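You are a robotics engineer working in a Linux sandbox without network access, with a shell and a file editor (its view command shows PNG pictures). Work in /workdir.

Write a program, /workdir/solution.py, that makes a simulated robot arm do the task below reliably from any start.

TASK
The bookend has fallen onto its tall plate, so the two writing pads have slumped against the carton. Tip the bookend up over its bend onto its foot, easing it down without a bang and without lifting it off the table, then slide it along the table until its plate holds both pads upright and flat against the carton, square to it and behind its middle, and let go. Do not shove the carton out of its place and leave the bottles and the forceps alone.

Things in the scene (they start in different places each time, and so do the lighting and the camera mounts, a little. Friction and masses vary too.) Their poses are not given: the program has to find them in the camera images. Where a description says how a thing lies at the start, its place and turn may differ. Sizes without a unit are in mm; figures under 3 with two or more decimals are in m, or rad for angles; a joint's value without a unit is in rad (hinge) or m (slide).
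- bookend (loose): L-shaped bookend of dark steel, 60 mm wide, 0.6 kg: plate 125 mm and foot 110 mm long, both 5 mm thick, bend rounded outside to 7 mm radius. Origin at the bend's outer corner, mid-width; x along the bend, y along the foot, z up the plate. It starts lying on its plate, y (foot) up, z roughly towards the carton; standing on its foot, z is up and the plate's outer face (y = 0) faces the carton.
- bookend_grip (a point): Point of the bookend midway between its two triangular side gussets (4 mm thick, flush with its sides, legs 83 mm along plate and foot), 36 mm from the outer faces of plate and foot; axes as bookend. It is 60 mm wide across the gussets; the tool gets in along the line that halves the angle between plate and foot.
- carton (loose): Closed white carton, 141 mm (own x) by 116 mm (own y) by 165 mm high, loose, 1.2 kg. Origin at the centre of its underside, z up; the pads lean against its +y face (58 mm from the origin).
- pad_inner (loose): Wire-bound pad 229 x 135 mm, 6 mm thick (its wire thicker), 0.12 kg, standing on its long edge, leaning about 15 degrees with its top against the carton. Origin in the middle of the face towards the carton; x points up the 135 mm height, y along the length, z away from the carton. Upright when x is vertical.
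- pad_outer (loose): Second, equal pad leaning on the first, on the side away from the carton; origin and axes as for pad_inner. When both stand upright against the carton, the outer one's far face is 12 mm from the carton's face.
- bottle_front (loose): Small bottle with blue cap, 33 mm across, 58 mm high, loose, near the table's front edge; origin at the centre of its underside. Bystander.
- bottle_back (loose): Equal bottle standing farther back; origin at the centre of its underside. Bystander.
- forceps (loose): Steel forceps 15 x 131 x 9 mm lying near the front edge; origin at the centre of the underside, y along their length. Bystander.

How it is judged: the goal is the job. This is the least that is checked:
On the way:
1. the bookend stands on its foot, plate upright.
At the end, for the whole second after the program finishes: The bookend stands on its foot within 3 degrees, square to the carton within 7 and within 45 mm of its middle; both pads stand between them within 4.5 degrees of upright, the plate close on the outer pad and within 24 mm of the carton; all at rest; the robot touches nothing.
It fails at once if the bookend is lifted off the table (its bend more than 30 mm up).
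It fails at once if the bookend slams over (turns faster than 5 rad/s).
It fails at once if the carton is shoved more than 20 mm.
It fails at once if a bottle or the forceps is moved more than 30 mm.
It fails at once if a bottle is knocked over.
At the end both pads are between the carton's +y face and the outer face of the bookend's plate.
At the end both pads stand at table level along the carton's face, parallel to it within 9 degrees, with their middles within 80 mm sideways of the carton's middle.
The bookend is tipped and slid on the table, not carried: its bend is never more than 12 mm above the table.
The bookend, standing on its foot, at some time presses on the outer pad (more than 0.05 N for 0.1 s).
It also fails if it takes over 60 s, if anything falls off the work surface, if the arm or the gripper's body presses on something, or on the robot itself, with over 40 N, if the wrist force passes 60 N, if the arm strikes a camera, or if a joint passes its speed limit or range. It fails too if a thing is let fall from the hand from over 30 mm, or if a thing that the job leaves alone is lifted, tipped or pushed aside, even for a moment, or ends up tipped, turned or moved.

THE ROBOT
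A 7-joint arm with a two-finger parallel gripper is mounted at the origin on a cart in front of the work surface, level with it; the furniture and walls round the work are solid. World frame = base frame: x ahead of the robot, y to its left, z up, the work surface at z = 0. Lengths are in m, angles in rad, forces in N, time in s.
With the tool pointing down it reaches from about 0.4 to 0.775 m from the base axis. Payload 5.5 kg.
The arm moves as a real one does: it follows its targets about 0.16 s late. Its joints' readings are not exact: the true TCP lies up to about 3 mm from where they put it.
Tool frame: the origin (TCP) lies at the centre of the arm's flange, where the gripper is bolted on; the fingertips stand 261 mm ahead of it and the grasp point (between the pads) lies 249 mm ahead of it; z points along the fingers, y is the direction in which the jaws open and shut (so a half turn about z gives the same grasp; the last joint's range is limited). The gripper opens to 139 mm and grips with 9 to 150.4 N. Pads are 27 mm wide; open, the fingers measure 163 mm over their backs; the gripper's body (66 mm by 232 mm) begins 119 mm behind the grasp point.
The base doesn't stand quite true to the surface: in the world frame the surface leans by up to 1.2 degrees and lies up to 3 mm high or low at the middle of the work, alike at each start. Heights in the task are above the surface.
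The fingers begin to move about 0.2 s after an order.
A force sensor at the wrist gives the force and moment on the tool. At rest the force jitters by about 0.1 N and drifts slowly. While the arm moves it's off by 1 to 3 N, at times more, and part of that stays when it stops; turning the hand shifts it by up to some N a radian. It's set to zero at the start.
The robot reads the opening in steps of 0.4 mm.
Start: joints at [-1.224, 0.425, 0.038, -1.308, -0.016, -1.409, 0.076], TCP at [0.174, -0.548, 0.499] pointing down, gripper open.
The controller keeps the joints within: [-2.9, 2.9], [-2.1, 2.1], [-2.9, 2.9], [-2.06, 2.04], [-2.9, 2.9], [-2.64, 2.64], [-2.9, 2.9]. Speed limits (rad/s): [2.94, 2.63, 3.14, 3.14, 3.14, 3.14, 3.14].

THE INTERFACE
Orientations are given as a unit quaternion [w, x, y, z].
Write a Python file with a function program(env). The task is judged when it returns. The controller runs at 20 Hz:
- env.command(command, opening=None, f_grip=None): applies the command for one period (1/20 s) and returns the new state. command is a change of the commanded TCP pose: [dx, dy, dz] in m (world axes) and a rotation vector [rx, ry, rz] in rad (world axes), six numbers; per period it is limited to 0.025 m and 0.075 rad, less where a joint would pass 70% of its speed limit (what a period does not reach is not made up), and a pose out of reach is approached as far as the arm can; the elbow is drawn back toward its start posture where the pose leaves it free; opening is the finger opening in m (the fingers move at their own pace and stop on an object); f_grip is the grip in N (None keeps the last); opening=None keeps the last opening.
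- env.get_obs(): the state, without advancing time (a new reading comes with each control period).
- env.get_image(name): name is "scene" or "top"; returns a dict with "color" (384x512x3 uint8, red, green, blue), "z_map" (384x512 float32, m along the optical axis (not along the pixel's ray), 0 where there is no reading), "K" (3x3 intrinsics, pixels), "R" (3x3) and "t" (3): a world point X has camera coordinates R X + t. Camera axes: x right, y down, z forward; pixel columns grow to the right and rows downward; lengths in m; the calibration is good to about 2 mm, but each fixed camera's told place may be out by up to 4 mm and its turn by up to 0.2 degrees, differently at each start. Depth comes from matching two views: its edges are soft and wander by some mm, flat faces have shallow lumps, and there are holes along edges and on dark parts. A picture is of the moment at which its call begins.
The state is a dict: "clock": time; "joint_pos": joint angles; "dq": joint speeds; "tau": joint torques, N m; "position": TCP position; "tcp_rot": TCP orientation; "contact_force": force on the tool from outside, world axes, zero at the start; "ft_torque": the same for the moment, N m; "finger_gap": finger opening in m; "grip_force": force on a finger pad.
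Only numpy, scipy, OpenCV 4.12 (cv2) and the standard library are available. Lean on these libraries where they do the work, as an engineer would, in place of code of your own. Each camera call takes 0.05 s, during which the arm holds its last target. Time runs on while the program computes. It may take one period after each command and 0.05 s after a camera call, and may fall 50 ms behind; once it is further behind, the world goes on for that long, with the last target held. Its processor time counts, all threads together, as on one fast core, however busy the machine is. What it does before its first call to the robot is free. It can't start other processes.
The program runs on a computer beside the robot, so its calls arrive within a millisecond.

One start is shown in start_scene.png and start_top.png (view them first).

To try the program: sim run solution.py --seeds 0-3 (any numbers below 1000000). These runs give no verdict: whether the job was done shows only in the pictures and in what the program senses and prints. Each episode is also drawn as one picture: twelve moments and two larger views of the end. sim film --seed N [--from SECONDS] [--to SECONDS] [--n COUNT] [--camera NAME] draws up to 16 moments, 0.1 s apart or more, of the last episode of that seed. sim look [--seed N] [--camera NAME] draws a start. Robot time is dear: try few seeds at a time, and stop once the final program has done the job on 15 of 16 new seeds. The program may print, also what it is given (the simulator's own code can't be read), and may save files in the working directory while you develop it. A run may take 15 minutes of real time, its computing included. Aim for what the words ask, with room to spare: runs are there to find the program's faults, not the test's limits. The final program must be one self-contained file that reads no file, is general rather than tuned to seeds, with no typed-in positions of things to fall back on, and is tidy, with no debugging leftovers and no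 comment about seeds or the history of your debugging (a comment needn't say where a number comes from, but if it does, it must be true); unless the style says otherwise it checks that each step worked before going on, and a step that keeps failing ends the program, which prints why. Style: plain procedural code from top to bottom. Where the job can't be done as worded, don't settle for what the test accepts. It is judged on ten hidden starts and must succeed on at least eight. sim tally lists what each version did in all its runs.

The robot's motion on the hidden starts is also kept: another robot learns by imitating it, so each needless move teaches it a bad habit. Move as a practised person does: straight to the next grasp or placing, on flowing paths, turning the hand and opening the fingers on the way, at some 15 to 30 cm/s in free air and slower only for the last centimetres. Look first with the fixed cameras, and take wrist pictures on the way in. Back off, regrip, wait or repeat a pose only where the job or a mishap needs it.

View /workdir/start_scene.png

View /workdir/start_top.png

```bash
cd /workdir; ls -la; sim --help; sim run --help; sim film --help; sim look --help; nproc; python3 -c "import matplotlib; print(matplotlib.__version__)"
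```

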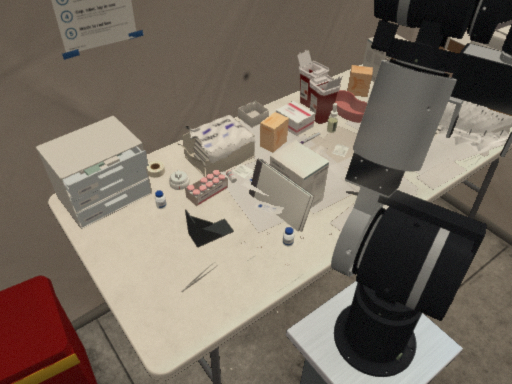

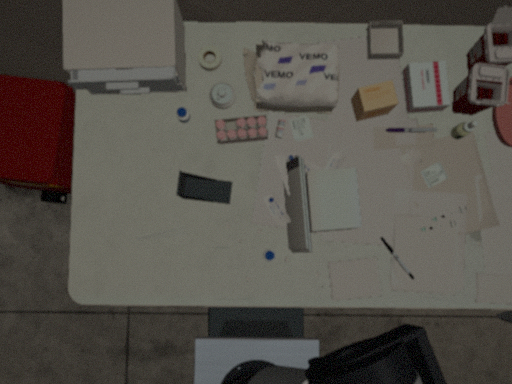

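```text
total 656
drwxr-xr-x  3 agent agent   4096 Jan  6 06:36 .
drwxr-xr-x 23 root  root    4096 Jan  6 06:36 ..
drwxr-xr-x  2 agent agent   4096 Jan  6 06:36 pics
-rw-r--r--  1 agent agent 324514 Jan  1  1970 start_scene.png
-rw-r--r--  1 agent agent 330979 Jan  1  1970 start_top.png
usage: sim [-h] {run,look,film,tally} ...

positional arguments:
  {run,look,film,tally}

options:
  -h, --help            show this help message and exit
usage: sim run [-h] [--seeds SEEDS] [--film] program

positional arguments:
  program

options:
  -h, --help     show this help message and exit
  --seeds SEEDS
  --film
usage: sim film [-h] [--seed SEED] [--from START] [--to STOP] [--n N]
                [--camera CAMERA]

options:
  -h, --help       show this help message and exit
  --seed SEED
  --from START
  --to STOP
  --n N
  --camera CAMERA
usage: sim look [-h] [--seed SEED] [--camera CAMERA]

options:
  -h, --help       show this help message and exit
  --seed SEED
  --camera CAMERA
4
Traceback (most recent call last):
  File "<string>", line 1, in <module>
    import matplotlib; print(matplotlib.__version__)
    ^^^^^^^^^^^^^^^^^
ModuleNotFoundError: No module named 'matplotlib'
```

```bash
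cd /workdir; mkdir -p data; cat > cap.py <<'E'
import numpy as np, pickle, os, time
def program(env):
    o=env.get_obs(); print(o)
    d={'obs':o}
    for n in ('top','scene'):
        d[n]=[env.get_image(n) for _ in range(4)]
    k=len(os.listdir('data'))
    pickle.dump(d,open('data/%d.pkl'%k,'wb'))
    print(k,[(d[n][0]['K'],d[n][0]['R'],-d[n][0]['R'].T@d[n][0]['t']) for n in ('top','scene')])
E
time sim run cap.py --seeds 0-0; ls data pics
```

```text
seed 0: ran (1.7 s)
  peaks (forces smoothed over 0.04 s; joint_speed as a share of its limit): {'wrist_N': 0.03, 'joint_speed': 0.0}
  printed:
    {'clock': 0.0, 'joint_pos': array([-1.22439657,  0.4254049 ,  0.03768351, -1.30897969, -0.01552271,
           -1.40880024,  0.07640343]), 'dq': array([-9.09842262e-04, -3.30263780e-04, -9.16823250e-04,  8.46987440e-04,
            3.47329036e-04,  5.04963792e-04, -9.66640083e-05]), 'tau': array([-5.08220802e-01, -6.28888650e+01, -3.51286400e+00,  2.56255940e+01,
           -1.92797108e+00, -1.25261589e-01,  3.19661694e-02]), 'position': array([ 0.17370888, -0.54807953,  0.49876647]), 'tcp_rot': array([-4.42949297e-04,  8.06862665e-01, -5.90738690e-01, -4.93238105e-04]), 'contact_force': array([0., 0., 0.]), 'ft_torque': array([-0.00226031, -0.00146205, -0.00339986]), 'grip_force': 0.0, 'finger_gap': 0.1387}
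    0 [(array([[535.13634509,   0.        , 262.36345222],
           [  0.        , 535.13634509, 201.17031673],
           [  0.        ,   0.        ,   1.        ]]), array([[ 0.00401336, -0.99993971,  0.01022108],
           [-0.9957395 , -0.0049377 , -0.09207858],
           [ 0.0921235 , -0.00980798, -0.99569928]]), array([0.3841038 , 0.02803551, 1.37589253])), (array([[448.06315207,   0.        , 252.40712215],
           [  0.        , 448.06315207, 197.60687419],
           [  0.        ,   0.        ,   1.        ]]), array([[-0.62187093, -0.78280231, -0.02229546],
           [-0.5405452 ,  0.44967008, -0.71106097],
           [ 0.56664577, -0.43013645, -0.70277678]]), array([-0.27996532,  0.55671905,  0.99760358]))]
1 run
data:
0.pkl

pics:

real	0m7.616s
user	0m0.034s
sys	0m0.007s
```

```bash
cd /workdir; sim run cap.py --seeds 1-9 | grep -E "^seed|^    [0-9] "; ls -la data pics . ; cat > v.py <<'E'
import pickle,cv2,numpy as np
rows=[]
for k in range(10):
    d=pickle.load(open(f'data/{k}.pkl','rb'))
    im=d['top'][0]['color'][110:320,130:410,::-1]
    rows.append(cv2.resize(im,None,fx=1.5,fy=1.5))
cv2.imwrite('a.png',np.vstack([np.hstack(rows[i:i+4]) for i in (0,4,6)]))
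E
python3 v.py
```

View /workdir/a.png

```text
seed 1: ran (1.7 s)
    1 [(array([[535.13634509,   0.        , 262.36345222],
seed 2: ran (1.7 s)
    2 [(array([[535.13634509,   0.        , 262.36345222],
seed 3: ran (1.7 s)
    3 [(array([[535.13634509,   0.        , 262.36345222],
seed 4: ran (1.7 s)
    4 [(array([[535.13634509,   0.        , 262.36345222],
seed 5: ran (1.7 s)
    5 [(array([[535.13634509,   0.        , 262.36345222],
seed 6: ran (1.7 s)
    6 [(array([[535.13634509,   0.        , 262.36345222],
seed 7: ran (1.7 s)
    8 [(array([[535.13634509,   0.        , 262.36345222],
seed 8: ran (1.7 s)
    7 [(array([[535.13634509,   0.        , 262.36345222],
seed 9: ran (1.7 s)
    9 [(array([[535.13634509,   0.        , 262.36345222],
.:
total 664
drwxr-xr-x  4 agent agent   4096 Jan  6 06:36 .
drwxr-xr-x 23 root  root    4096 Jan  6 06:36 ..
-rw-r--r--  1 agent agent    354 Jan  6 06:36 cap.py
drwxr-xr-x  2 agent agent   4096 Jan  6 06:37 data
drwxr-xr-x  2 agent agent   4096 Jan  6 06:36 pics
-rw-r--r--  1 agent agent 324514 Jan  1  1970 start_scene.png
-rw-r--r--  1 agent agent 330979 Jan  1  1970 start_top.png

data:
total 107568
drwxr-xr-x 2 agent agent     4096 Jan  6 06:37 .
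drwxr-xr-x 4 agent agent     4096 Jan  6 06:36 ..
-rw-r--r-- 1 agent agent 11013865 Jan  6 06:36 0.pkl
-rw-r--r-- 1 agent agent 11013865 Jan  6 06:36 1.pkl
-rw-r--r-- 1 agent agent 11013865 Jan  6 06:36 2.pkl
-rw-r--r-- 1 agent agent 11013865 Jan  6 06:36 3.pkl
-rw-r--r-- 1 agent agent 11013865 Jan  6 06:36 4.pkl
-rw-r--r-- 1 agent agent 11013865 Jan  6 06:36 5.pkl
-rw-r--r-- 1 agent agent 11013865 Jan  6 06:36 6.pkl
-rw-r--r-- 1 agent agent 11013865 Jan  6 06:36 7.pkl
-rw-r--r-- 1 agent agent 11013865 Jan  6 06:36 8.pkl
-rw-r--r-- 1 agent agent 11013865 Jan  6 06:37 9.pkl

pics:
total 8
drwxr-xr-x 2 agent agent 4096 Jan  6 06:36 .
drwxr-xr-x 4 agent agent 4096 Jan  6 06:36 ..
```

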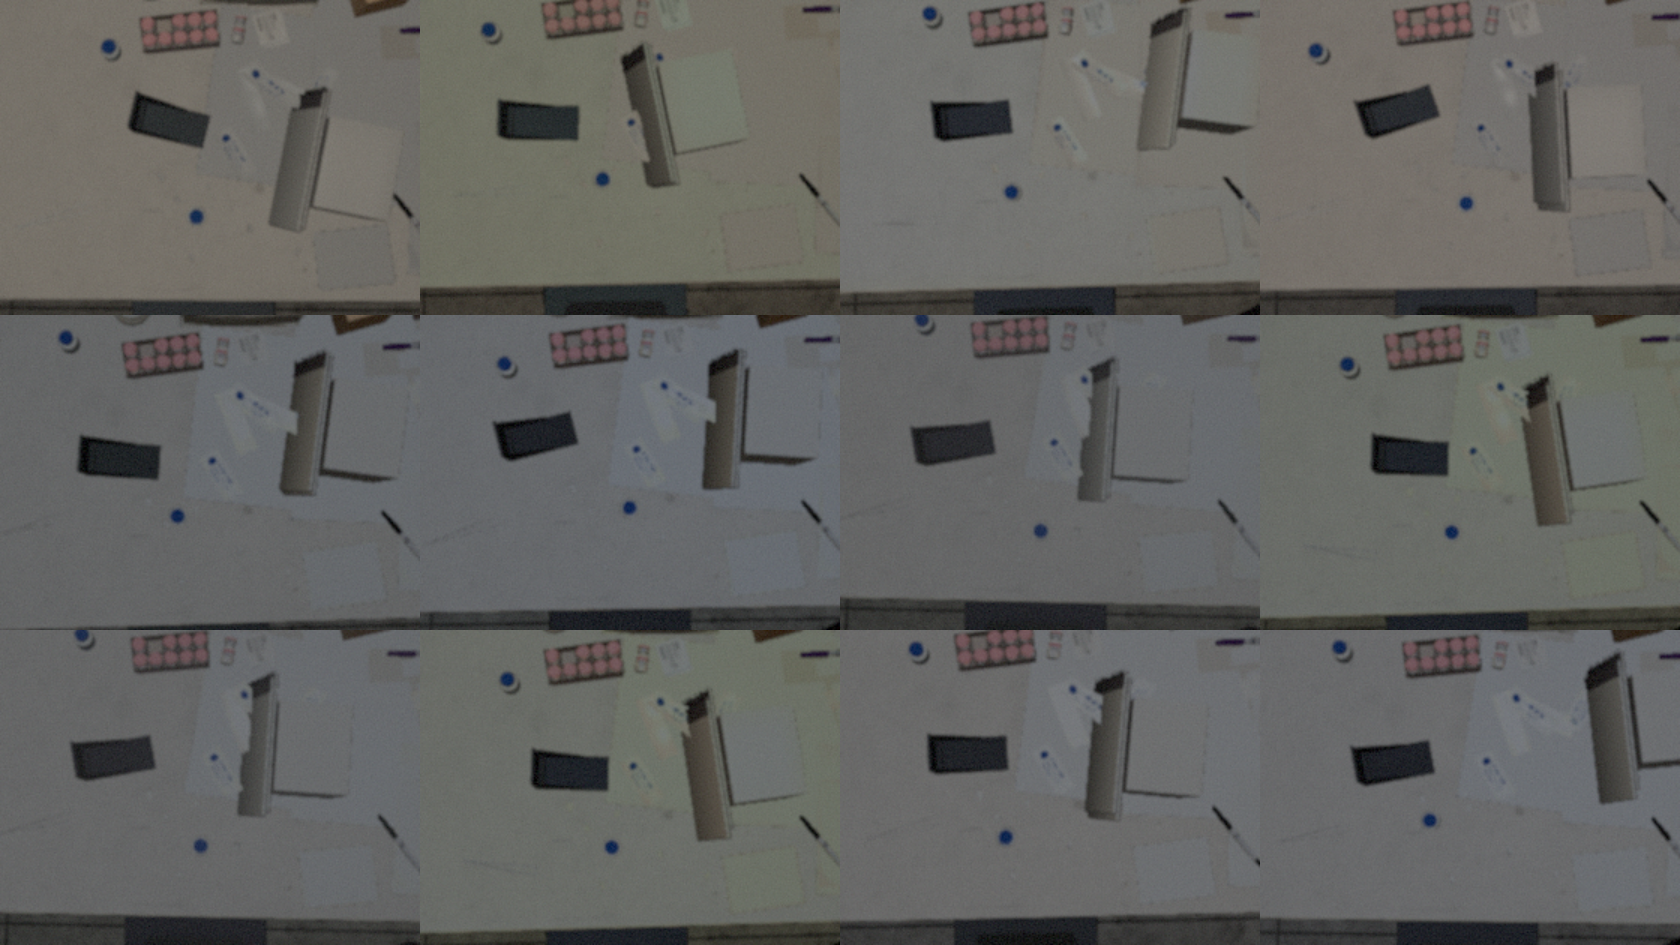

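```bash
cd /workdir; cat > v.py <<'E'
import pickle,cv2,numpy as np
def cloud(im):
    z=im['z_map'];K=im['K'];v,u=np.mgrid[:384,:512]
    P=np.stack([(u-K[0,2])/K[0,0]*z,(v-K[1,2])/K[1,1]*z,z],-1)
    return (P-im['t'])@im['R'],z>0
rows=[]
for k in (0,1,5):
    d=pickle.load(open(f'data/{k}.pkl','rb'))
    r=[]
    for n,sl in (('top',np.s_[130:290,150:400]),('scene',np.s_[120:280,130:380])):
        im=d[n][0];P,ok=cloud(im)
        h=cv2.applyColorMap(np.clip((P[...,2]+.02)/.2*255,0,255).astype('u1'),cv2.COLORMAP_TURBO);h[~ok]=0
        c=im['color'][...,::-1].astype(float);c=np.clip((c/np.percentile(c[sl],98))**.6*255,0,255).astype('u1')
        r+=[c[sl],h[sl]]
    rows.append(cv2.resize(np.hstack(r),None,fx=2,fy=2,interpolation=cv2.INTER_NEAREST))
    z=np.array([i['z_map'] for i in d['top']]);print(np.median(z.std(0)[150:280,100:170]))
cv2.imwrite('a.png',np.vstack(rows))
E
python3 v.py; sim look --seed 0
```

View /workdir/a.png

```text
0.002449093
0.0024712267
0.0025284837
picture: /workdir/pics/look_1.png
```

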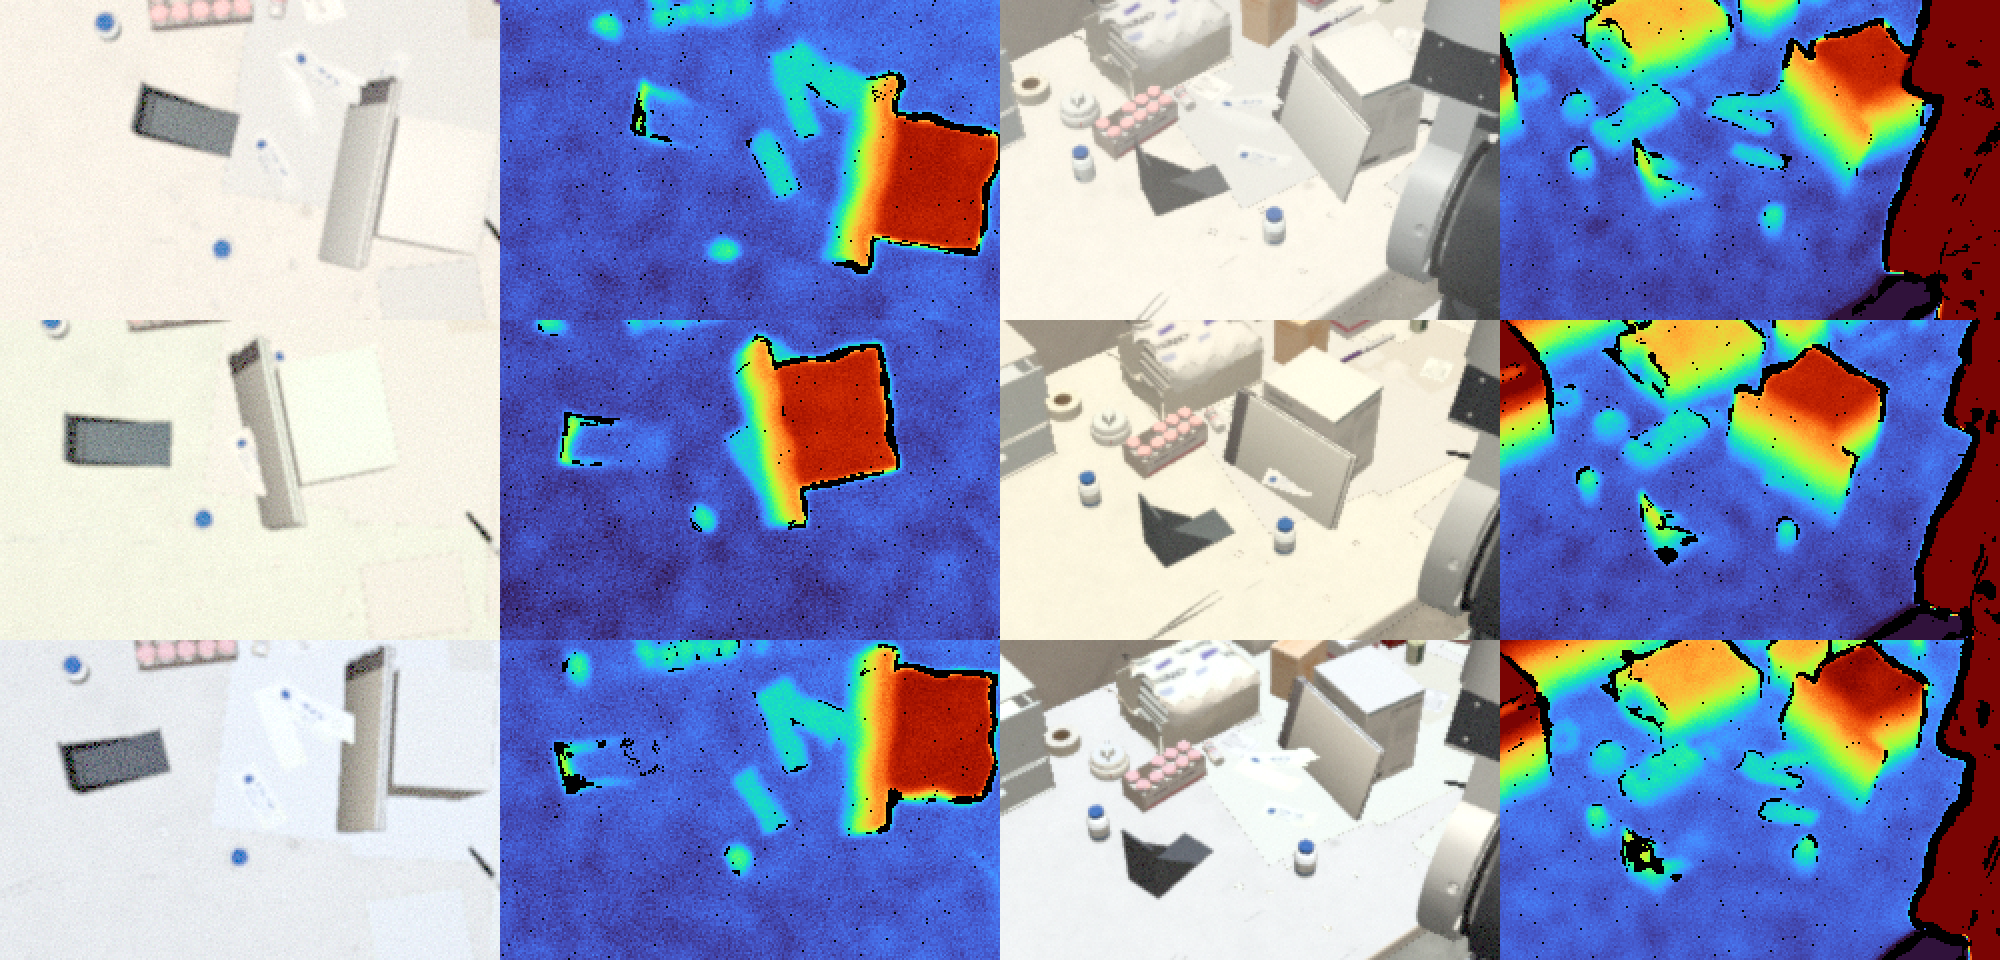

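```bash
cd /workdir; cat > perc.py <<'E'
import cv2
import numpy as np
from scipy.optimize import least_squares
from scipy.spatial.transform import Rotation

WIDTH, PLATE, FOOT, SHEET, GUSSET, BEND_RADIUS = 0.060, 0.125, 0.110, 0.005, 0.083, 0.007
CARTON = np.array([0.141, 0.116, 0.165])

def look(env, name, frames=3):
    shots = [env.get_image(name) for _ in range(frames)]
    cam = dict(shots[0])
    cam["color"] = np.mean([s["color"] for s in shots], axis=0, dtype=np.float32)
    depths = np.array([s["z_map"] for s in shots])
    count = (depths > 0).sum(0)
    depth = depths.sum(0) / np.maximum(count, 1)
    v, u = np.indices(depth.shape)
    K = cam["K"]
    cam["rays"] = np.dstack([(u - K[0, 2]) / K[0, 0], (v - K[1, 2]) / K[1, 1], np.ones(depth.shape)]) @ cam["R"]
    cam["eye"] = -cam["R"].T @ cam["t"]
    cam["points"] = cam["eye"] + cam["rays"] * depth[..., None]
    cam["valid"] = count == frames
    return cam

def in_work_area(p):
    return (p[..., 0] > 0.28) & (p[..., 0] < 0.80) & (np.abs(p[..., 1]) < 0.45)

def fit_table(cam):
    p = cam["points"][::3, ::3][cam["valid"][::3, ::3]]
    p = p[in_work_area(p)]
    A = np.c_[p[:, :2], np.ones(len(p))]
    plane = np.zeros(3)
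    for band in (0.025, 0.012, 0.007, 0.005, 0.005):
        near = np.abs(A @ plane - p[:, 2]) < band
        plane = np.linalg.lstsq(A[near], p[near, 2], rcond=None)[0]
    return plane

def frame_on(plane, x, y, yaw):
    up = np.array([-plane[0], -plane[1], 1.0]); up /= np.linalg.norm(up)
    side = np.cross(up, [np.cos(yaw), np.sin(yaw), 0.0]); side /= np.linalg.norm(side)
    return np.array([x, y, plane @ [x, y, 1.0]]), np.column_stack([np.cross(side, up), side, up])

def project(cam, p):
    q = (p @ cam["R"].T + cam["t"]) @ cam["K"].T
    return q[:, :2] / q[:, 2:]

def heights(cam):
    a, b, c = cam["plane"]
    return cam["points"] @ [-a, -b, 1.0] - c

def on_level(cam, rays, height):
    a, b, c = cam["plane"]
    n = np.array([-a, -b, 1.0])
    return cam["eye"] + rays * ((c + height - cam["eye"] @ n) / (rays @ n))[..., None]

def outside(points, corners):
    hull = corners[cv2.convexHull(corners.astype(np.float32), returnPoints=False)[:, 0]]
    edge = np.roll(hull, -1, 0) - hull
    normal = edge[:, ::-1] * [1, -1] / np.linalg.norm(edge, axis=1)[:, None]
    return (points @ normal.T - (hull * normal).sum(1)).max(1)

def lying_parts():
    c = BEND_RADIUS * (1 - np.sqrt(0.5))
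    bend = [(BEND_RADIUS, 0), (c, c), (0, BEND_RADIUS)]
    profiles = ([(BEND_RADIUS, 0), (PLATE, 0), (PLATE, SHEET), (BEND_RADIUS, SHEET)],
                [(0, BEND_RADIUS), (0, FOOT), (SHEET, FOOT), (SHEET, BEND_RADIUS)],
                bend + [(GUSSET + SHEET, SHEET), (SHEET, GUSSET + SHEET)])
    return [np.array([(x, -along, up) for x in (-WIDTH / 2, WIDTH / 2) for along, up in p]) for p in profiles]

def outline(cam, blob_mask):
    pass

def dark_blobs(cam):
    grey = cam["color"].mean(2)
    floor = on_level(cam, cam["rays"], 0.0)
    area = in_work_area(floor)
    level = np.median(grey[area & cam["valid"] & (np.abs(heights(cam)) < 0.005)])
    dark = (grey < 0.62 * level)
    return grey, level, floor, area, dark
E
cat > t.py <<'E'
import pickle,time
from perc import *
class E:
    def __init__(s,k): s.d=pickle.load(open(f'data/{k}.pkl','rb'));s.i=0
    def get_image(s,n): s.i+=1;return s.d[n][s.i%4]
if __name__=='__main__':
  np.set_printoptions(precision=2,suppress=True)
  rows=[]
  for k in range(10):
    e=E(k);r=[]
    for n in('top','scene'):
        c=look(e,n);c['plane']=pl=fit_table(c)
        g,l,f,a,d=dark_blobs(c)
        print(k,n,np.degrees(pl[:2]),round(1e3*pl@[.55,.1,1],1),l,end=' | ')
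        sl=np.s_[130:290,150:400] if n=='top' else np.s_[120:280,130:380]
        im=cv2.applyColorMap(np.clip(g/l*200,0,255).astype('u1'),cv2.COLORMAP_TURBO)
        r.append(im[sl])
    print()
    rows.append(np.hstack(r))
  cv2.imwrite('a.png',cv2.resize(np.hstack([np.vstack(rows[:5]),np.vstack(rows[5:])]),None,fx=2,fy=2,interpolation=0))
E
python3 t.py
```

View /workdir/a.png

```text
0 top [ 0.89 -0.6 ] 0.5 110.55555 | 0 scene [ 0.81 -0.54] -0.9 196.77777 | 
1 top [ 0.9  -0.51] -2.9 108.666664 | 1 scene [ 0.97 -0.46] -0.4 192.33333 | 
2 top [ 1.13 -0.56] -1.3 114.555565 | 2 scene [ 0.95 -0.45] -2.0 186.66667 | 
3 top [ 0.92 -0.82] 0.2 112.0 | 3 scene [ 1.18 -0.81] -1.8 186.77777 | 
4 top [ 0.86 -0.62] -2.3 101.55555 | 4 scene [ 0.82 -0.68] -0.1 188.88887 | 
5 top [ 1.03 -0.66] 1.6 104.888885 | 5 scene [ 0.97 -0.68] 4.2 190.77777 | 
6 top [ 1.05 -0.74] -2.2 102.22222 | 6 scene [ 1.11 -0.53] 1.0 170.55556 | 
7 top [ 0.85 -0.74] -3.0 105.555565 | 7 scene [ 0.94 -0.63] 1.4 206.33333 | 
8 top [ 0.95 -0.65] -3.4 106.0 | 8 scene [ 1.15 -0.65] 1.4 189.33333 | 
9 top [ 1.07 -0.76] 6.7 106.333336 | 9 scene [ 0.97 -0.46] -2.7 191.33333 |
```

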